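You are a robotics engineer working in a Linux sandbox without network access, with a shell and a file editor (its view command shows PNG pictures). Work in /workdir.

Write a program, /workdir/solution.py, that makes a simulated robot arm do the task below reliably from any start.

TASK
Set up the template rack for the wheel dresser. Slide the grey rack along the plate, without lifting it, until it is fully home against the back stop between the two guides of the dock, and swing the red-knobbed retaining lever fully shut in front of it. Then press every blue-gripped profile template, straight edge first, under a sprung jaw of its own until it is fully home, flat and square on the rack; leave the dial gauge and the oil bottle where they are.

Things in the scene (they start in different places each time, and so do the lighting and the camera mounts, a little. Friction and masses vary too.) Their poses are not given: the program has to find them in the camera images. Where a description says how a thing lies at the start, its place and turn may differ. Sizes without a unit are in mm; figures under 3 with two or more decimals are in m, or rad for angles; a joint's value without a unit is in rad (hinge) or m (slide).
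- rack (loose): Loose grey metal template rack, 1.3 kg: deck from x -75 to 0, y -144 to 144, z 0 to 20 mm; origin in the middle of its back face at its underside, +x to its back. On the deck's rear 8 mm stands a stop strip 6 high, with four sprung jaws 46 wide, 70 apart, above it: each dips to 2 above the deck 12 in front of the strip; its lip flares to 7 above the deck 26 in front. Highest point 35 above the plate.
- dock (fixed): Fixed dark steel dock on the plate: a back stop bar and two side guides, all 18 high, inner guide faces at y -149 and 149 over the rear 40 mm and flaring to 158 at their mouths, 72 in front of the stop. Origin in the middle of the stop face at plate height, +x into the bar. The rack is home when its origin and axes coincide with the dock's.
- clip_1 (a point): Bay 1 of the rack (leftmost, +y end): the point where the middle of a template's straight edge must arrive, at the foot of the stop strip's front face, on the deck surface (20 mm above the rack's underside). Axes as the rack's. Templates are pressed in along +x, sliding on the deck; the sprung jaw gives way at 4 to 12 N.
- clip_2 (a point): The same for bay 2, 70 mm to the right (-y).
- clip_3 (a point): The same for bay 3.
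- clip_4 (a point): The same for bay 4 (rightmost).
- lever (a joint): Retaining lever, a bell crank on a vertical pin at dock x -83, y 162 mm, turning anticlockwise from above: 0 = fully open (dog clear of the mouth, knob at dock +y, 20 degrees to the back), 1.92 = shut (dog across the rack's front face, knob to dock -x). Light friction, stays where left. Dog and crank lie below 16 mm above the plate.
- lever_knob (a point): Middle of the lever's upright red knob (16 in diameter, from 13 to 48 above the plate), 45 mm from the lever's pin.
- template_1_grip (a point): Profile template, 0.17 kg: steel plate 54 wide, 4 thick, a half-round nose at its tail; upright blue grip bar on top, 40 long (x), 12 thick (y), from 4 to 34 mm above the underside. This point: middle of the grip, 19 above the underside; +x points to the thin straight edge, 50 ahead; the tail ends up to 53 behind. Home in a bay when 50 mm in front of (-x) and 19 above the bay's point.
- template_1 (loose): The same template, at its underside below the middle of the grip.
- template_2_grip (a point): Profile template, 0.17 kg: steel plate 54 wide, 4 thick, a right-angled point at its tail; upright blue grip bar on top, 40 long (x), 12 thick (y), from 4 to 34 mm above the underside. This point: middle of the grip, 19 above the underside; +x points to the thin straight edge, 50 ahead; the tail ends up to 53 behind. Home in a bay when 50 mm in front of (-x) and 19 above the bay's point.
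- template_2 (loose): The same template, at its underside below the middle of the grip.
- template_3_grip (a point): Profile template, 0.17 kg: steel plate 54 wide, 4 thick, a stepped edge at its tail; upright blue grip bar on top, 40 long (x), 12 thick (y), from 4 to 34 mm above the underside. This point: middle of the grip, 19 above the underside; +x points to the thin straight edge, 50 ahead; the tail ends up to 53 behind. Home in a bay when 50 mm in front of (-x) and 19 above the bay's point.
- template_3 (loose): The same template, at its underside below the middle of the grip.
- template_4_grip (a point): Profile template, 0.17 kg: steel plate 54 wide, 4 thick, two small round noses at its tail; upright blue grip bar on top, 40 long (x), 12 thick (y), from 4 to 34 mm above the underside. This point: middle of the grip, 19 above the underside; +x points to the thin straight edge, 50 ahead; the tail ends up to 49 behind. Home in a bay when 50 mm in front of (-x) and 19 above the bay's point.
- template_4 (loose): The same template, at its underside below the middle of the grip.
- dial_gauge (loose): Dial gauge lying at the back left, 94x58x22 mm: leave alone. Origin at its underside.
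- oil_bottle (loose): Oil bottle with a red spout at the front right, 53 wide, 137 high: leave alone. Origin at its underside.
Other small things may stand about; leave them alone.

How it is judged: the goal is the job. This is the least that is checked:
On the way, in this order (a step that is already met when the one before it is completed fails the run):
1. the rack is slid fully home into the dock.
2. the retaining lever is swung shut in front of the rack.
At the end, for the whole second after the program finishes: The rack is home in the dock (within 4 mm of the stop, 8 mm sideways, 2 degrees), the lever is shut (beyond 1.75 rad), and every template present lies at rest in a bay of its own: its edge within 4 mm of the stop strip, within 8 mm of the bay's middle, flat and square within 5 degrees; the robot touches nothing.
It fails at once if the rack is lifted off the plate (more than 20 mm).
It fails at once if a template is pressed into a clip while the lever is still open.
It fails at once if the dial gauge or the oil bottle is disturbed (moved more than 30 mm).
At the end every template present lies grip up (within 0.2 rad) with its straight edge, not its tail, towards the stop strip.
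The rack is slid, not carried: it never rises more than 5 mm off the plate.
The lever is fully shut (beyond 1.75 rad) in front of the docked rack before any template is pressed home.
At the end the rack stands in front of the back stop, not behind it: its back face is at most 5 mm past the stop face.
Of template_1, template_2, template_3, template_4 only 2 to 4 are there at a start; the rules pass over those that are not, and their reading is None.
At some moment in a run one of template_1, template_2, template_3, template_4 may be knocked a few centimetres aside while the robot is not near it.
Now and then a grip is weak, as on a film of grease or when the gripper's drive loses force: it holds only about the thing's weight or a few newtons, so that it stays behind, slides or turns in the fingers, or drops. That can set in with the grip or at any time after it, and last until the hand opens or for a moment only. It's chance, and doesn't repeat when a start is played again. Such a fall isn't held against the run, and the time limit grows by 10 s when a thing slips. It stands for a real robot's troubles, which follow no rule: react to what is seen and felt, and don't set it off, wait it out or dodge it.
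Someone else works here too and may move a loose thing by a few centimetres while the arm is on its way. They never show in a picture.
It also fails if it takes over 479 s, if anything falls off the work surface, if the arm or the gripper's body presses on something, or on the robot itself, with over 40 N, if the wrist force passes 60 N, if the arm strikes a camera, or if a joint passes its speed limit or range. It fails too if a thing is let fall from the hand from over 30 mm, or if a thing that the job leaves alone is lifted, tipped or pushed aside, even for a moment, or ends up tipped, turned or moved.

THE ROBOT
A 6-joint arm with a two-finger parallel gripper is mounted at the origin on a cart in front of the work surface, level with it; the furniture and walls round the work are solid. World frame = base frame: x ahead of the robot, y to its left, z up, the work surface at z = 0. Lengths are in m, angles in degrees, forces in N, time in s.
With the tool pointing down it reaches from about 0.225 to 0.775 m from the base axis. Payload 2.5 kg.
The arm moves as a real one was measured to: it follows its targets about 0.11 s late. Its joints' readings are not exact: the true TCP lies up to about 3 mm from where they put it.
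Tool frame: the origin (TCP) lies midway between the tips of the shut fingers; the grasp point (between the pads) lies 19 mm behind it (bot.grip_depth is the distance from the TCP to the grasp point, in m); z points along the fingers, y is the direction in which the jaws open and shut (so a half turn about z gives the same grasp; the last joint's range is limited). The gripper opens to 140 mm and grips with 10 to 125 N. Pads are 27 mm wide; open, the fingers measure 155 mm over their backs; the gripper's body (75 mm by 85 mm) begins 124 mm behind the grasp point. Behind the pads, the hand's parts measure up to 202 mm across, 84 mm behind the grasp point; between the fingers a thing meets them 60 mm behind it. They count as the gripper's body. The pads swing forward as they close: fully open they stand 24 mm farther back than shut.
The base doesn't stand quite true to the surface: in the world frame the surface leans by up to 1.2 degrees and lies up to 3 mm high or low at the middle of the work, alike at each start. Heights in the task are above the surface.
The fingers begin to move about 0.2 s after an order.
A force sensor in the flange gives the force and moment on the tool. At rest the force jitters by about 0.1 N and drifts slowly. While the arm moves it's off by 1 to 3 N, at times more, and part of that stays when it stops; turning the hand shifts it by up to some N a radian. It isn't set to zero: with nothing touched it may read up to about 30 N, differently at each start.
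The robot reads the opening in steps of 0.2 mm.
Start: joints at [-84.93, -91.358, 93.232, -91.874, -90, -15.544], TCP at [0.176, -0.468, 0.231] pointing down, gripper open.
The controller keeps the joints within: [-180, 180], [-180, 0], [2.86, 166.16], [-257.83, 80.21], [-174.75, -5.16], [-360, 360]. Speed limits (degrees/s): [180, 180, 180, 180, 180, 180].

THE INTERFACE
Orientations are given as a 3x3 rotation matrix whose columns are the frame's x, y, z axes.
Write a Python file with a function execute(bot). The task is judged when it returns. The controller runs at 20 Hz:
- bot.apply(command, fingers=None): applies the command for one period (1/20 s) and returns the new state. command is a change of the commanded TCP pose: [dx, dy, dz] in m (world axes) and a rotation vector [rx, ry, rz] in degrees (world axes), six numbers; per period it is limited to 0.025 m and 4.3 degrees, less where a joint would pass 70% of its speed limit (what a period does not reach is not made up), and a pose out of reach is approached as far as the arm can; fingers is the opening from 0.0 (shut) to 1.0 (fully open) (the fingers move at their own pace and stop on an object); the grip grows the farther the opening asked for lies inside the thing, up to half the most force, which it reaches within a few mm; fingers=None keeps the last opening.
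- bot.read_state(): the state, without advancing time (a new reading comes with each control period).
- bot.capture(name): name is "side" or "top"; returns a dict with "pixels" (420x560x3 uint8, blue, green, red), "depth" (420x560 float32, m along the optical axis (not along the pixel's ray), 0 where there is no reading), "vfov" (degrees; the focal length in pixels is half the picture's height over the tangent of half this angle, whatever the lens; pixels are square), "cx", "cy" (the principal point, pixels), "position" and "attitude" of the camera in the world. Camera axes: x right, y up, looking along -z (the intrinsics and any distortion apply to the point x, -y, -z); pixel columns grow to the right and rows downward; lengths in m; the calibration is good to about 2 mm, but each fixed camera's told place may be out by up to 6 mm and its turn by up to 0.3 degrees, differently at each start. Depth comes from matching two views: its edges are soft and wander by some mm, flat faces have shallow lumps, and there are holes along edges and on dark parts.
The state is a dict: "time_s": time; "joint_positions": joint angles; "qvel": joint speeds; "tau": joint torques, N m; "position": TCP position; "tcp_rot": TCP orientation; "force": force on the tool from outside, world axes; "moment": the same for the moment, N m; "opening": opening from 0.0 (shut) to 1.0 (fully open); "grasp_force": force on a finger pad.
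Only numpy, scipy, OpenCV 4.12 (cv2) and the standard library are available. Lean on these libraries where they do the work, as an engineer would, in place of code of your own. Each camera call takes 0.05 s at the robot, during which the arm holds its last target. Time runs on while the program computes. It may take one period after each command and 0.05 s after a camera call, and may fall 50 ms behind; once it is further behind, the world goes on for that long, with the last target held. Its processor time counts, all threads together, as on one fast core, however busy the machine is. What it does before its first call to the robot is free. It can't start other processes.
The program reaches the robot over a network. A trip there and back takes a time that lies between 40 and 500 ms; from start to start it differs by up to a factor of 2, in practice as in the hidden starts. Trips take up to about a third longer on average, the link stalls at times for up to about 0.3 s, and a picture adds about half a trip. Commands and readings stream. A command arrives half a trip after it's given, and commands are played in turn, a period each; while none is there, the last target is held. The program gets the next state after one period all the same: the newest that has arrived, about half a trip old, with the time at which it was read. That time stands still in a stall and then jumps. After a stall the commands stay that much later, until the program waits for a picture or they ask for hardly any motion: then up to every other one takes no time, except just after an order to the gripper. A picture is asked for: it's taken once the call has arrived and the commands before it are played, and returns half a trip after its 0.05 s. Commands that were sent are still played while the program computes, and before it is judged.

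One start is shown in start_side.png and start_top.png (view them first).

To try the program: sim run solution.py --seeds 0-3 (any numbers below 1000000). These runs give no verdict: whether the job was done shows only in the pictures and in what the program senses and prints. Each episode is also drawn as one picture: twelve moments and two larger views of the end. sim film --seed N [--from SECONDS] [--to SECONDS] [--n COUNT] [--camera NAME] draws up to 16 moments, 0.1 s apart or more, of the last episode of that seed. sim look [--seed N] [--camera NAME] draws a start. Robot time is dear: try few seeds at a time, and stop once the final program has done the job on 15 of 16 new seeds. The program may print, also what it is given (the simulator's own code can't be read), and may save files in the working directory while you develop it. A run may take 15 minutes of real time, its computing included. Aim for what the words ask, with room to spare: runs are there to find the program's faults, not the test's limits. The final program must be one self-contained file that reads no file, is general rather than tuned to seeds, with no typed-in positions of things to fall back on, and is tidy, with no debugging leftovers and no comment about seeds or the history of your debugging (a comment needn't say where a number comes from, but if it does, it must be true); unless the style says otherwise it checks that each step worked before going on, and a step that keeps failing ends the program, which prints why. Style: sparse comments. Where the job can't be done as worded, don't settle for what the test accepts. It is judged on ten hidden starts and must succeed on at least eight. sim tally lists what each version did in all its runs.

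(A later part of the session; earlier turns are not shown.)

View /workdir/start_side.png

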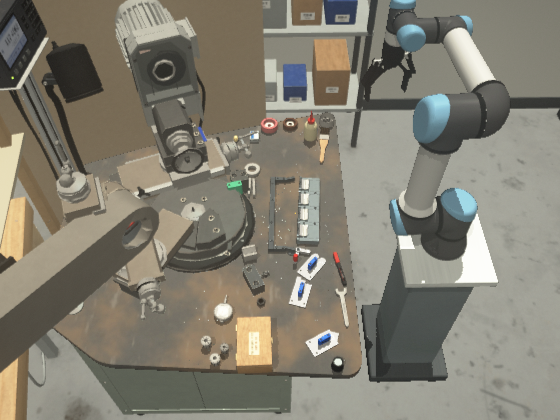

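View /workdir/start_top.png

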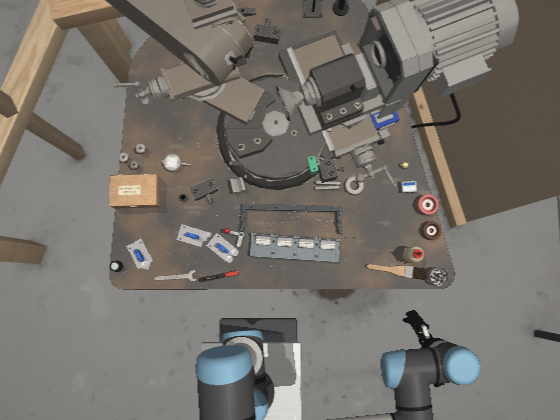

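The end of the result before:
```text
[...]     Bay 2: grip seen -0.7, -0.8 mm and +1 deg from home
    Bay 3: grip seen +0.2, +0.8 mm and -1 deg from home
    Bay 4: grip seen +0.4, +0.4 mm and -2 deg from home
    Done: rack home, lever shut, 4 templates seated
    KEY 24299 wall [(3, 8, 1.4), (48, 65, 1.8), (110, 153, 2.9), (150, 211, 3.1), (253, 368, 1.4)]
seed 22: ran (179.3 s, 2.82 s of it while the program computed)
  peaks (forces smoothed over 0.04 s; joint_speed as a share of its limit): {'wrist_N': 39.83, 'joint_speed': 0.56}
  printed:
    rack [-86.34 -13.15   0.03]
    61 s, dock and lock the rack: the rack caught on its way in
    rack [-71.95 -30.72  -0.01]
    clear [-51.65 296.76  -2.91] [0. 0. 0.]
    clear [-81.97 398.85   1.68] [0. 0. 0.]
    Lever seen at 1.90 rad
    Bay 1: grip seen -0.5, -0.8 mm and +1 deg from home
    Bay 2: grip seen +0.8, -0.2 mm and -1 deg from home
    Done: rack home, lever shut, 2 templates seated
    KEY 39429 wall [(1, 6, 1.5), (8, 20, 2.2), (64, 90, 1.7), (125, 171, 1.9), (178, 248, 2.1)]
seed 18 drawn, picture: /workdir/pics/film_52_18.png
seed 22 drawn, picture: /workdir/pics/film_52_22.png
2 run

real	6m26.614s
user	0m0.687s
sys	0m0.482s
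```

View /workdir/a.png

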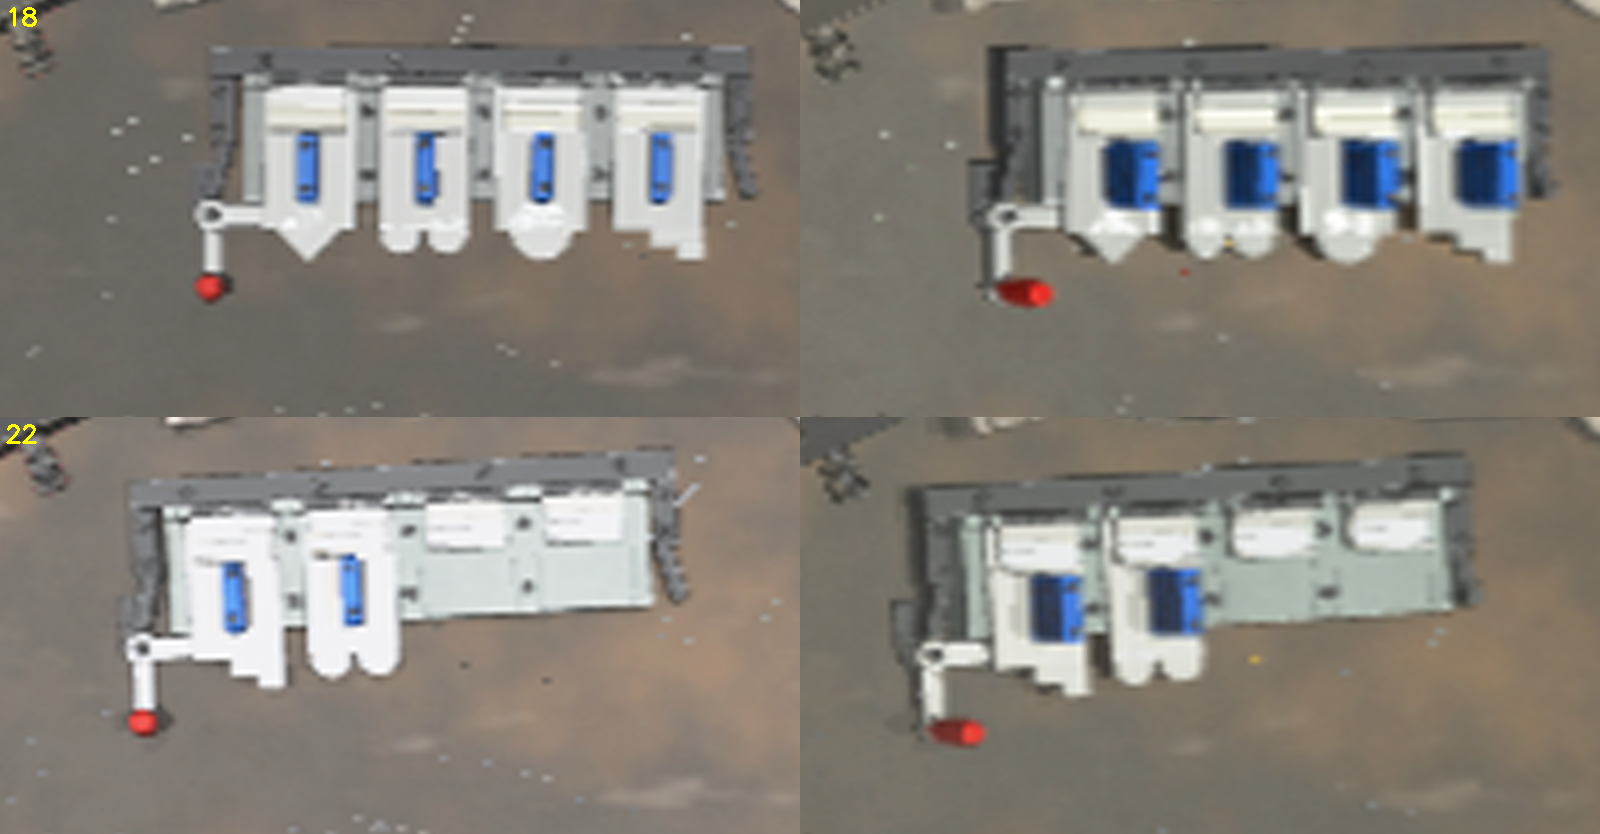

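```bash
cd /workdir; md5sum solution.py; time sim run solution.py --seeds 100-107 | tee f1.txt
cat > m.py <<'E'
import cv2,re,sys,numpy as np
ims=[]
for sd,f in re.findall(r'seed (\d+) drawn, picture: (\S+)',open(sys.argv[1]).read()):
    im=cv2.resize(cv2.imread(f)[835:1000,110:500],None,fx=2.4,fy=2.4,interpolation=cv2.INTER_CUBIC);cv2.putText(im,sd,(5,25),0,.8,(0,255,255),2);ims.append(im)
cv2.imwrite('a.png',np.vstack([np.hstack(ims[i:i+2]) for i in range(0,len(ims),2)]))
E
python3 m.py f1.txt
```

View /workdir/a.png

```text
e7c7d193f588d53cba61aa5d5b35d9c4  solution.py
seed 100: ran (246.96 s, 1.56 s of it while the program computed)
  peaks (forces smoothed over 0.04 s; joint_speed as a share of its limit): {'wrist_N': 33.24, 'joint_speed': 0.43}; upsets: ['template_4 knocked at 7.6 s']
  printed:
    Lever seen at 1.92 rad
    Bay 1: grip seen +0.6, -0.9 mm and +1 deg from home
    Bay 2: grip seen +0.7, -0.8 mm and +1 deg from home
    Bay 3: grip seen +0.2, -0.6 mm and -3 deg from home
    Bay 4: grip seen +0.1, -0.2 mm and -0 deg from home
    Done: rack home, lever shut, 4 templates seated
seed 101: ran (229.29 s, 1.68 s of it while the program computed)
  peaks (forces smoothed over 0.04 s; joint_speed as a share of its limit): {'wrist_N': 31.73, 'joint_speed': 0.39}; upsets: ['template_1 knocked at 37.2 s']
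  printed:
    Lever seen at 1.90 rad
    Bay 1: grip seen -0.3, +0.2 mm and -1 deg from home
    Bay 2: grip seen +0.1, +0.1 mm and -1 deg from home
    Bay 3: grip seen -0.0, +0.2 mm and -1 deg from home
    Bay 4: grip seen -0.0, -0.8 mm and -1 deg from home
    Done: rack home, lever shut, 4 templates seated
seed 102: ran (188.56 s, 1.61 s of it while the program computed)
  peaks (forces smoothed over 0.04 s; joint_speed as a share of its limit): {'wrist_N': 30.24, 'joint_speed': 0.53}; upsets: ['template_4 knocked at 10.1 s', 'template_2 was moved 26 mm at 106.1 s']
  printed:
    Lever seen at 1.91 rad
    Bay 1: grip seen +0.7, -0.4 mm and -2 deg from home
    Bay 2: grip seen -0.9, +0.4 mm and -1 deg from home
    Done: rack home, lever shut, 2 templates seated
seed 103: ran (160.42 s, 1.46 s of it while the program computed)
  peaks (forces smoothed over 0.04 s; joint_speed as a share of its limit): {'wrist_N': 34.71, 'joint_speed': 0.55}; upsets: ['template_2 was moved 18 mm at 20.9 s', 'template_4 knocked at 29.3 s']
  printed:
    Lever seen at 1.92 rad
    Bay 1: grip seen +0.9, -0.5 mm and -0 deg from home
    Bay 2: grip seen +0.1, -0.9 mm and -1 deg from home
    Done: rack home, lever shut, 2 templates seated
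seed 104: ran (236.1 s, 1.39 s of it while the program computed)
  peaks (forces smoothed over 0.04 s; joint_speed as a share of its limit): {'wrist_N': 34.15, 'joint_speed': 0.39}; upsets: ['template_1 knocked at 27.2 s']
  printed:
    Lever seen at 1.90 rad
    Bay 1: grip seen +0.6, -0.1 mm and -3 deg from home
    Bay 2: grip seen -0.7, +0.7 mm and -2 deg from home
    Bay 3: grip seen +1.0, +0.2 mm and -1 deg from home
    Bay 4: grip seen +1.5, +0.1 mm and -1 deg from home
    Done: rack home, lever shut, 4 templates seated
seed 105: ran (209.67 s, 2.13 s of it while the program computed)
  peaks (forces smoothed over 0.04 s; joint_speed as a share of its limit): {'wrist_N': 31.53, 'joint_speed': 0.49}; upsets: ['template_2 knocked at 27.3 s', 'template_1 was moved 29 mm at 103.5 s']
  printed:
    Lever seen at 1.91 rad
    Bay 1: grip seen +0.3, -0.4 mm and +2 deg from home
    Bay 2: grip seen -0.5, -0.4 mm and -1 deg from home
    Bay 3: grip seen -1.3, -0.0 mm and +2 deg from home
    Done: rack home, lever shut, 3 templates seated
seed 106: ran (224.13 s, 1.57 s of it while the program computed)
  peaks (forces smoothed over 0.04 s; joint_speed as a share of its limit): {'wrist_N': 35.03, 'joint_speed': 0.52}; upsets: ['template_2 knocked at 42.2 s']
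  printed:
    Lever seen at 1.91 rad
    Bay 1: grip seen -1.3, -0.3 mm and -1 deg from home
    Bay 2: grip seen -1.2, -0.5 mm and -2 deg from home
    Bay 3: grip seen -1.2, -0.8 mm and -1 deg from home
    Bay 4: grip seen -2.1, -0.9 mm and -1 deg from home
    Done: rack home, lever shut, 4 templates seated
seed 107: ran (217.13 s, 1.57 s of it while the program computed)
  peaks (forces smoothed over 0.04 s; joint_speed as a share of its limit): {'wrist_N': 32.11, 'joint_speed': 0.54}; upsets: ['template_2 knocked at 48.0 s']
  printed:
    Lever seen at 1.92 rad
    Bay 1: grip seen -0.2, -0.8 mm and +1 deg from home
    Bay 2: grip seen -0.1, -0.6 mm and +0 deg from home
    Bay 3: grip seen -0.0, -0.6 mm and +0 deg from home
    Bay 4: grip seen +0.3, +0.2 mm and -0 deg from home
    Done: rack home, lever shut, 4 templates seated
seed 100 drawn, picture: /workdir/pics/film_60_100.png
seed 101 drawn, picture: /workdir/pics/film_60_101.png
seed 102 drawn, picture: /workdir/pics/film_60_102.png
seed 103 drawn, picture: /workdir/pics/film_60_103.png
seed 104 drawn, picture: /workdir/pics/film_60_104.png
seed 105 drawn, picture: /workdir/pics/film_60_105.png
seed 106 drawn, picture: /workdir/pics/film_60_106.png
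seed 107 drawn, picture: /workdir/pics/film_60_107.png
8 run

real	10m6.192s
user	0m0.039s
sys	0m0.013s
```

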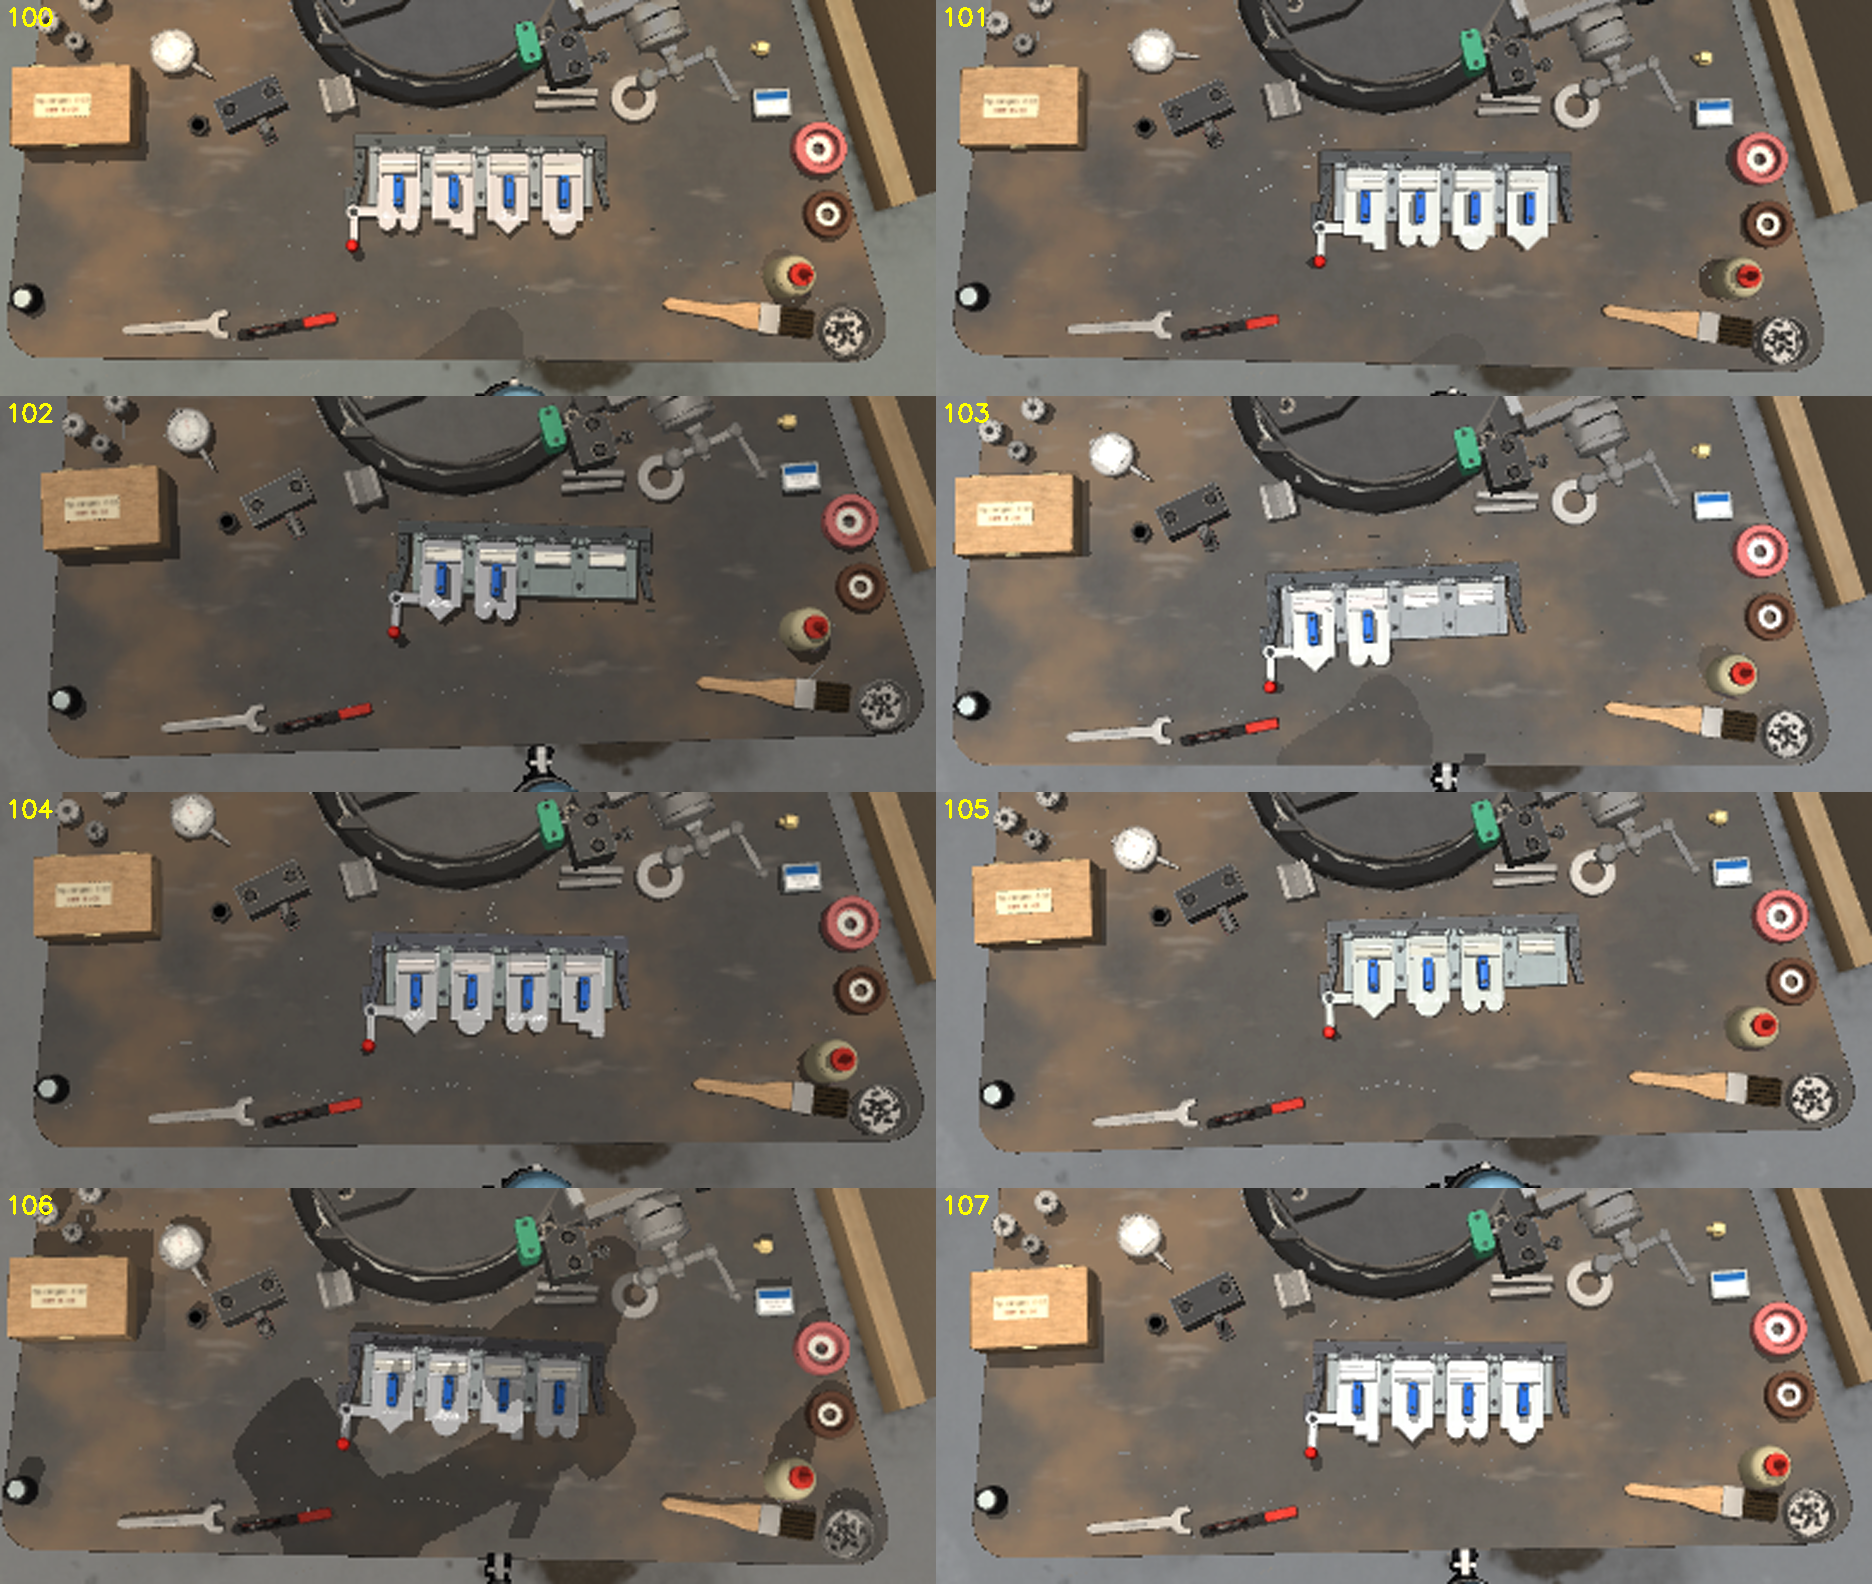

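```bash
cd /workdir; time sim run solution.py --seeds 108-115 | tee f2.txt; python3 m.py f2.txt; md5sum solution.py; grep -n -i -e dbg -e seed -e 'open(.*pkl' solution.py; sim tally | tail -15
```

View /workdir/a.png

```text
seed 108: ran (165.67 s, 1.87 s of it while the program computed)
  peaks (forces smoothed over 0.04 s; joint_speed as a share of its limit): {'wrist_N': 32.38, 'joint_speed': 0.39}; upsets: ['template_1 was moved 27 mm at 35.0 s', 'template_1 knocked at 50.5 s']
  printed:
    Lever seen at 1.93 rad
    Bay 1: grip seen -0.2, -0.9 mm and -1 deg from home
    Bay 4: grip seen +0.1, -0.5 mm and -0 deg from home
    Done: rack home, lever shut, 2 templates seated
seed 109: ran (191.08 s, 1.43 s of it while the program computed)
  peaks (forces smoothed over 0.04 s; joint_speed as a share of its limit): {'wrist_N': 34.66, 'joint_speed': 0.49}
  printed:
    Lever seen at 1.91 rad
    Bay 1: grip seen +0.3, -0.6 mm and -1 deg from home
    Bay 4: grip seen -0.8, -0.3 mm and -1 deg from home
    Done: rack home, lever shut, 2 templates seated
seed 110: ran (271.37 s, 2.03 s of it while the program computed)
  peaks (forces smoothed over 0.04 s; joint_speed as a share of its limit): {'wrist_N': 34.3, 'joint_speed': 0.55}; upsets: ['template_3 knocked at 45.7 s']
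  printed:
    231 s, seat the templates: the fingers took no firm hold
    Lever seen at 1.91 rad
    Bay 1: grip seen -0.1, -0.0 mm and +1 deg from home
    Bay 2: grip seen +1.2, +0.1 mm and -1 deg from home
    Bay 3: grip seen +0.7, -0.1 mm and -2 deg from home
    Bay 4: grip seen +0.3, +0.5 mm and -2 deg from home
    Done: rack home, lever shut, 4 templates seated
seed 111: ran (218.67 s, 1.43 s of it while the program computed)
  peaks (forces smoothed over 0.04 s; joint_speed as a share of its limit): {'wrist_N': 31.69, 'joint_speed': 0.49}; upsets: ['template_1 knocked at 12.0 s']
  printed:
    Lever seen at 1.92 rad
    Bay 1: grip seen -1.0, +0.1 mm and -2 deg from home
    Bay 2: grip seen -0.5, -0.2 mm and -2 deg from home
    Bay 3: grip seen -1.6, -0.2 mm and -2 deg from home
    Done: rack home, lever shut, 3 templates seated
seed 112: ran (255.92 s, 2.03 s of it while the program computed)
  peaks (forces smoothed over 0.04 s; joint_speed as a share of its limit): {'wrist_N': 31.44, 'joint_speed': 0.56}; upsets: ['template_1 knocked at 50.3 s']
  printed:
    143 s: the template was felt to shift in the fingers
    Lever seen at 1.90 rad
    Bay 1: grip seen +0.2, -0.1 mm and +2 deg from home
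    Bay 2: grip seen +0.4, +0.1 mm and -0 deg from home
    Bay 3: grip seen +0.8, -0.1 mm and -2 deg from home
    Bay 4: grip seen +0.4, +0.1 mm and -2 deg from home
    Done: rack home, lever shut, 4 templates seated
seed 113: ran (158.37 s, 1.56 s of it while the program computed)
  peaks (forces smoothed over 0.04 s; joint_speed as a share of its limit): {'wrist_N': 32.03, 'joint_speed': 0.54}
  printed:
    Lever seen at 1.91 rad
    Bay 1: grip seen +0.3, -0.8 mm and -0 deg from home
    Bay 2: grip seen +0.3, -1.1 mm and -1 deg from home
    Done: rack home, lever shut, 2 templates seated
seed 114: ran (197.35 s, 1.39 s of it while the program computed)
  peaks (forces smoothed over 0.04 s; joint_speed as a share of its limit): {'wrist_N': 31.46, 'joint_speed': 0.53}; upsets: ['template_1 knocked at 8.3 s']
  printed:
    Lever seen at 1.90 rad
    Bay 1: grip seen -0.8, -0.4 mm and +2 deg from home
    Bay 2: grip seen +0.4, -0.5 mm and +1 deg from home
    Bay 3: grip seen +0.8, -0.1 mm and +1 deg from home
    Done: rack home, lever shut, 3 templates seated
seed 115: ran (208.32 s, 1.25 s of it while the program computed)
  peaks (forces smoothed over 0.04 s; joint_speed as a share of its limit): {'wrist_N': 31.41, 'joint_speed': 0.55}; upsets: ['template_1 knocked at 31.9 s']
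  printed:
    Lever seen at 1.90 rad
    Bay 1: grip seen -0.8, -0.9 mm and +2 deg from home
    Bay 2: grip seen -0.3, -0.5 mm and +1 deg from home
    Bay 3: grip seen -0.3, -0.3 mm and -1 deg from home
    Bay 4: grip seen -0.6, -0.5 mm and -3 deg from home
    Done: rack home, lever shut, 4 templates seated
seed 108 drawn, picture: /workdir/pics/film_68_108.png
seed 109 drawn, picture: /workdir/pics/film_68_109.png
seed 110 drawn, picture: /workdir/pics/film_68_110.png
seed 111 drawn, picture: /workdir/pics/film_68_111.png
seed 112 drawn, picture: /workdir/pics/film_68_112.png
seed 113 drawn, picture: /workdir/pics/film_68_113.png
seed 114 drawn, picture: /workdir/pics/film_68_114.png
seed 115 drawn, picture: /workdir/pics/film_68_115.png
8 run
e7c7d193f588d53cba61aa5d5b35d9c4  solution.py
versions 1-5: 29 runs
version 6, dev.py: 2 runs, on seeds 0-1; peak wrist force 36 N, highest fall 0 mm, largest shift of a thing to be left alone 0 mm
version 7, dev.py: 2 runs, on seeds 1-2; peak wrist force 56 N, highest fall 1 mm, largest shift of a thing to be left alone 0 mm
version 8, dev.py: 4 runs, on seeds 2-5; peak wrist force 56 N, highest fall 8 mm, largest shift of a thing to be left alone 0 mm
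version 9, dev.py: 4 runs, on seeds 2,15,17,20; peak wrist force 38 N, highest fall 0 mm, largest shift of a thing to be left alone 0 mm
version 10, t2.py: 1 runs, on seeds 2; peak wrist force 2 N, highest fall 0 mm, largest shift of a thing to be left alone 0 mm
version 11, t2.py: 1 runs, on seeds 2; peak wrist force 60 N, highest fall 0 mm, largest shift of a thing to be left alone 0 mm
version 12, t2.py: 1 runs, on seeds 2; peak wrist force 38 N, highest fall 0 mm, largest shift of a thing to be left alone 0 mm
version 13, t2.py: 1 runs, on seeds 2; peak wrist force 50 N, highest fall 0 mm, largest shift of a thing to be left alone 0 mm
version 14, t2.py: 1 runs, on seeds 2; peak wrist force 60 N, highest fall 0 mm, largest shift of a thing to be left alone 0 mm
version 15, dev.py: 4 runs, on seeds 2,6,14-15; peak wrist force 54 N, highest fall 6 mm, largest shift of a thing to be left alone 0 mm
version 16, dev.py: 2 runs, on seeds 18,22; peak wrist force 40 N, highest fall 0 mm, largest shift of a thing to be left alone 0 mm
version 17, solution.py as it stands: 16 runs, on seeds 100-115; peak wrist force 35 N, highest fall 0 mm, largest shift of a thing to be left alone 0 mm

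real	10m24.004s
user	0m0.048s
sys	0m0.002s
```

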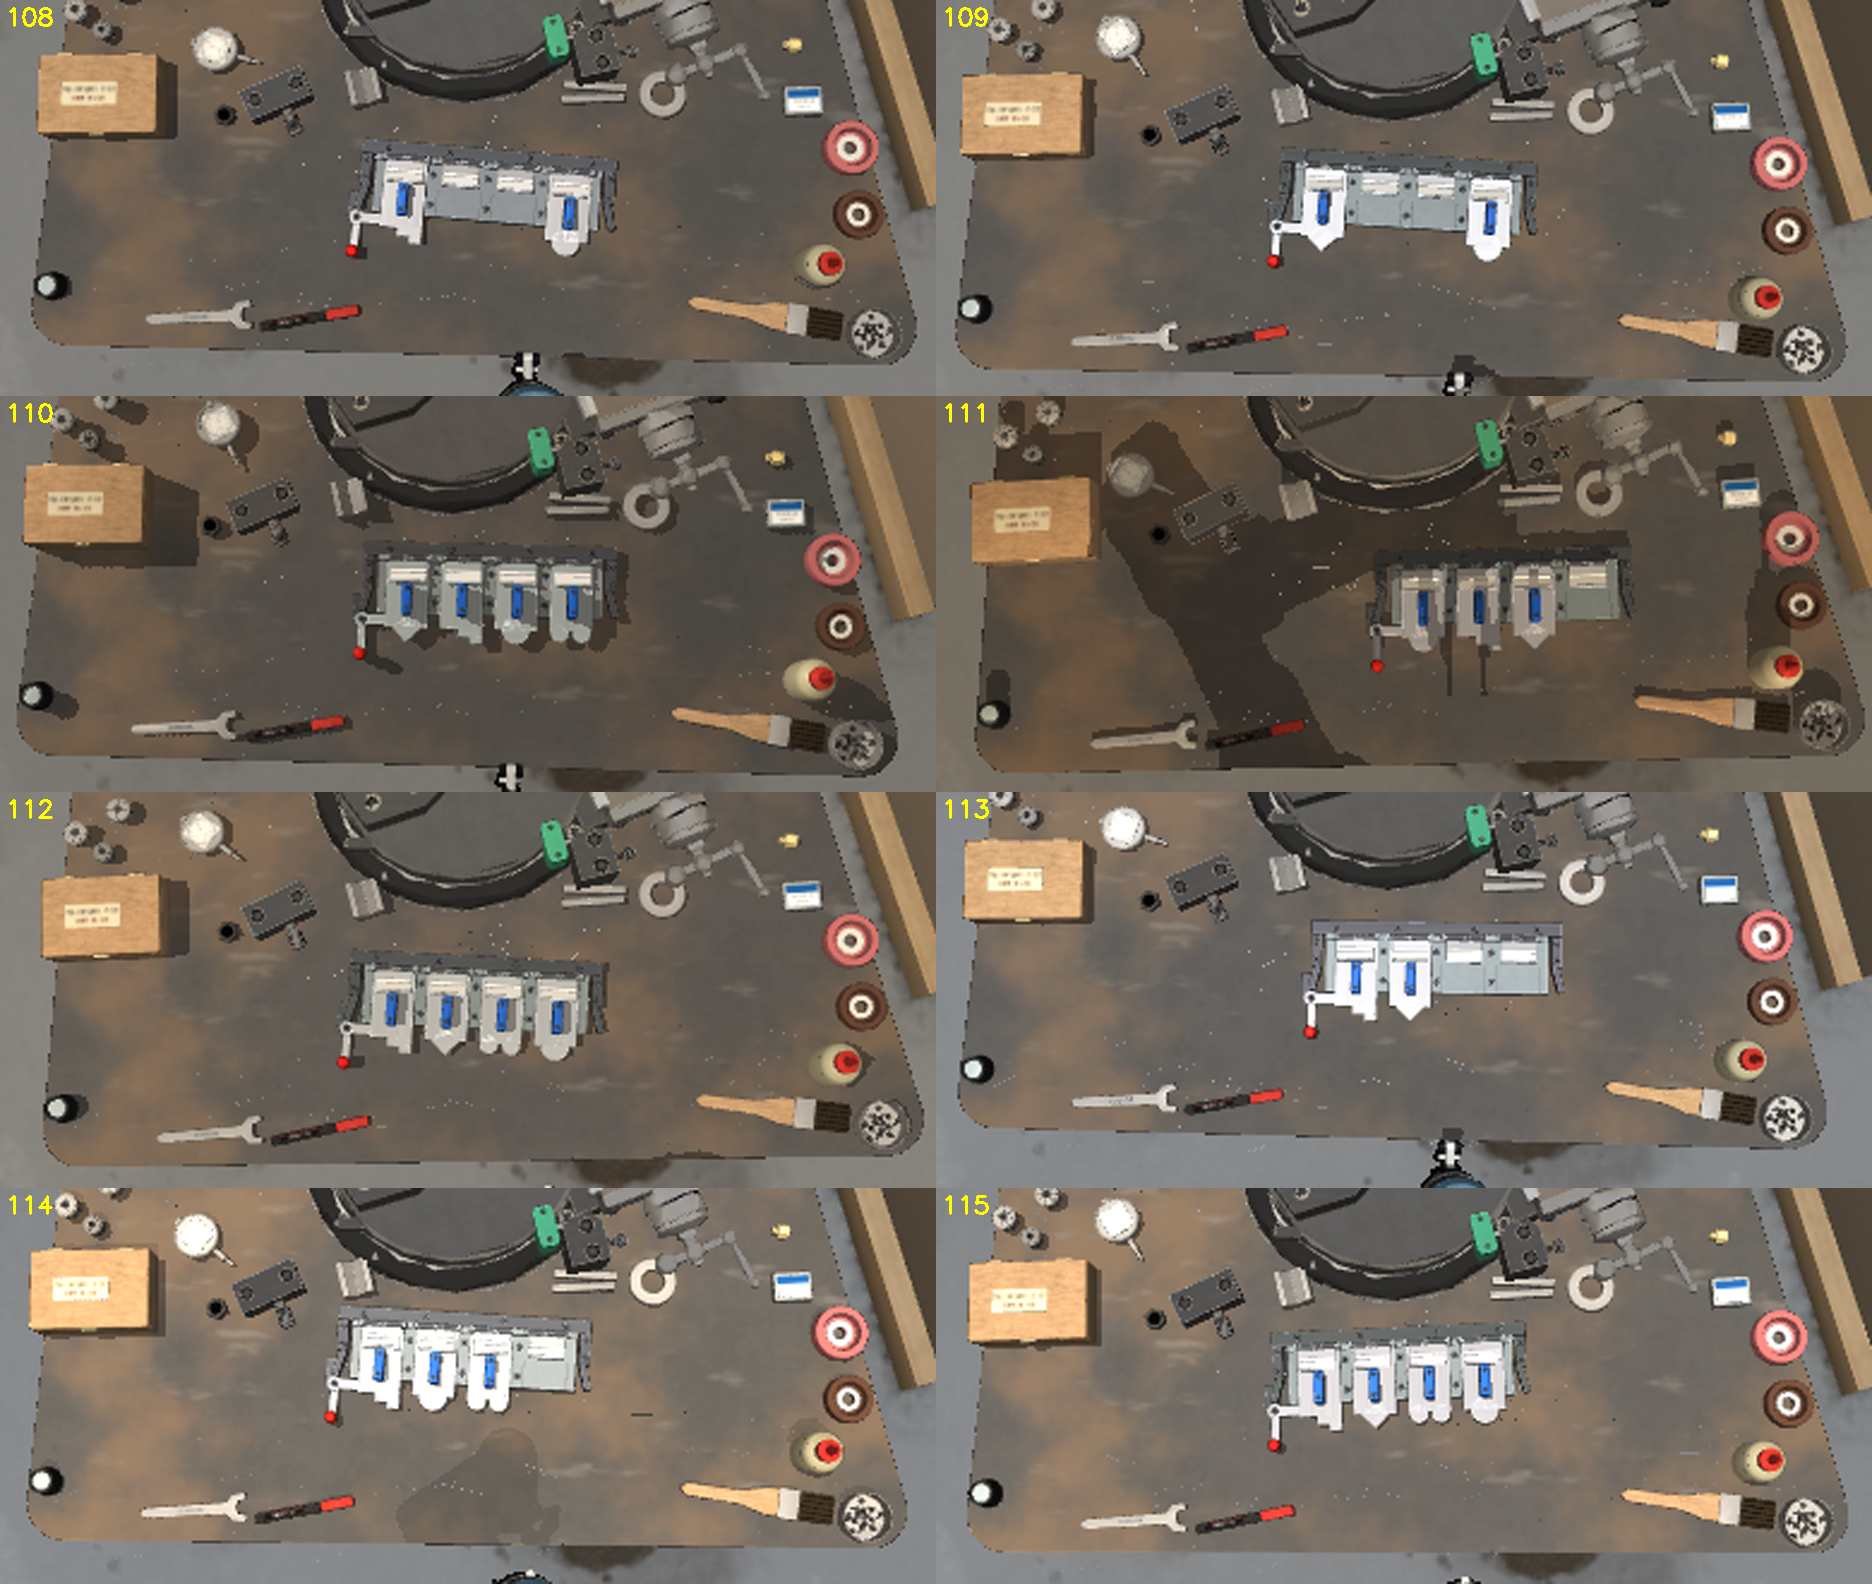

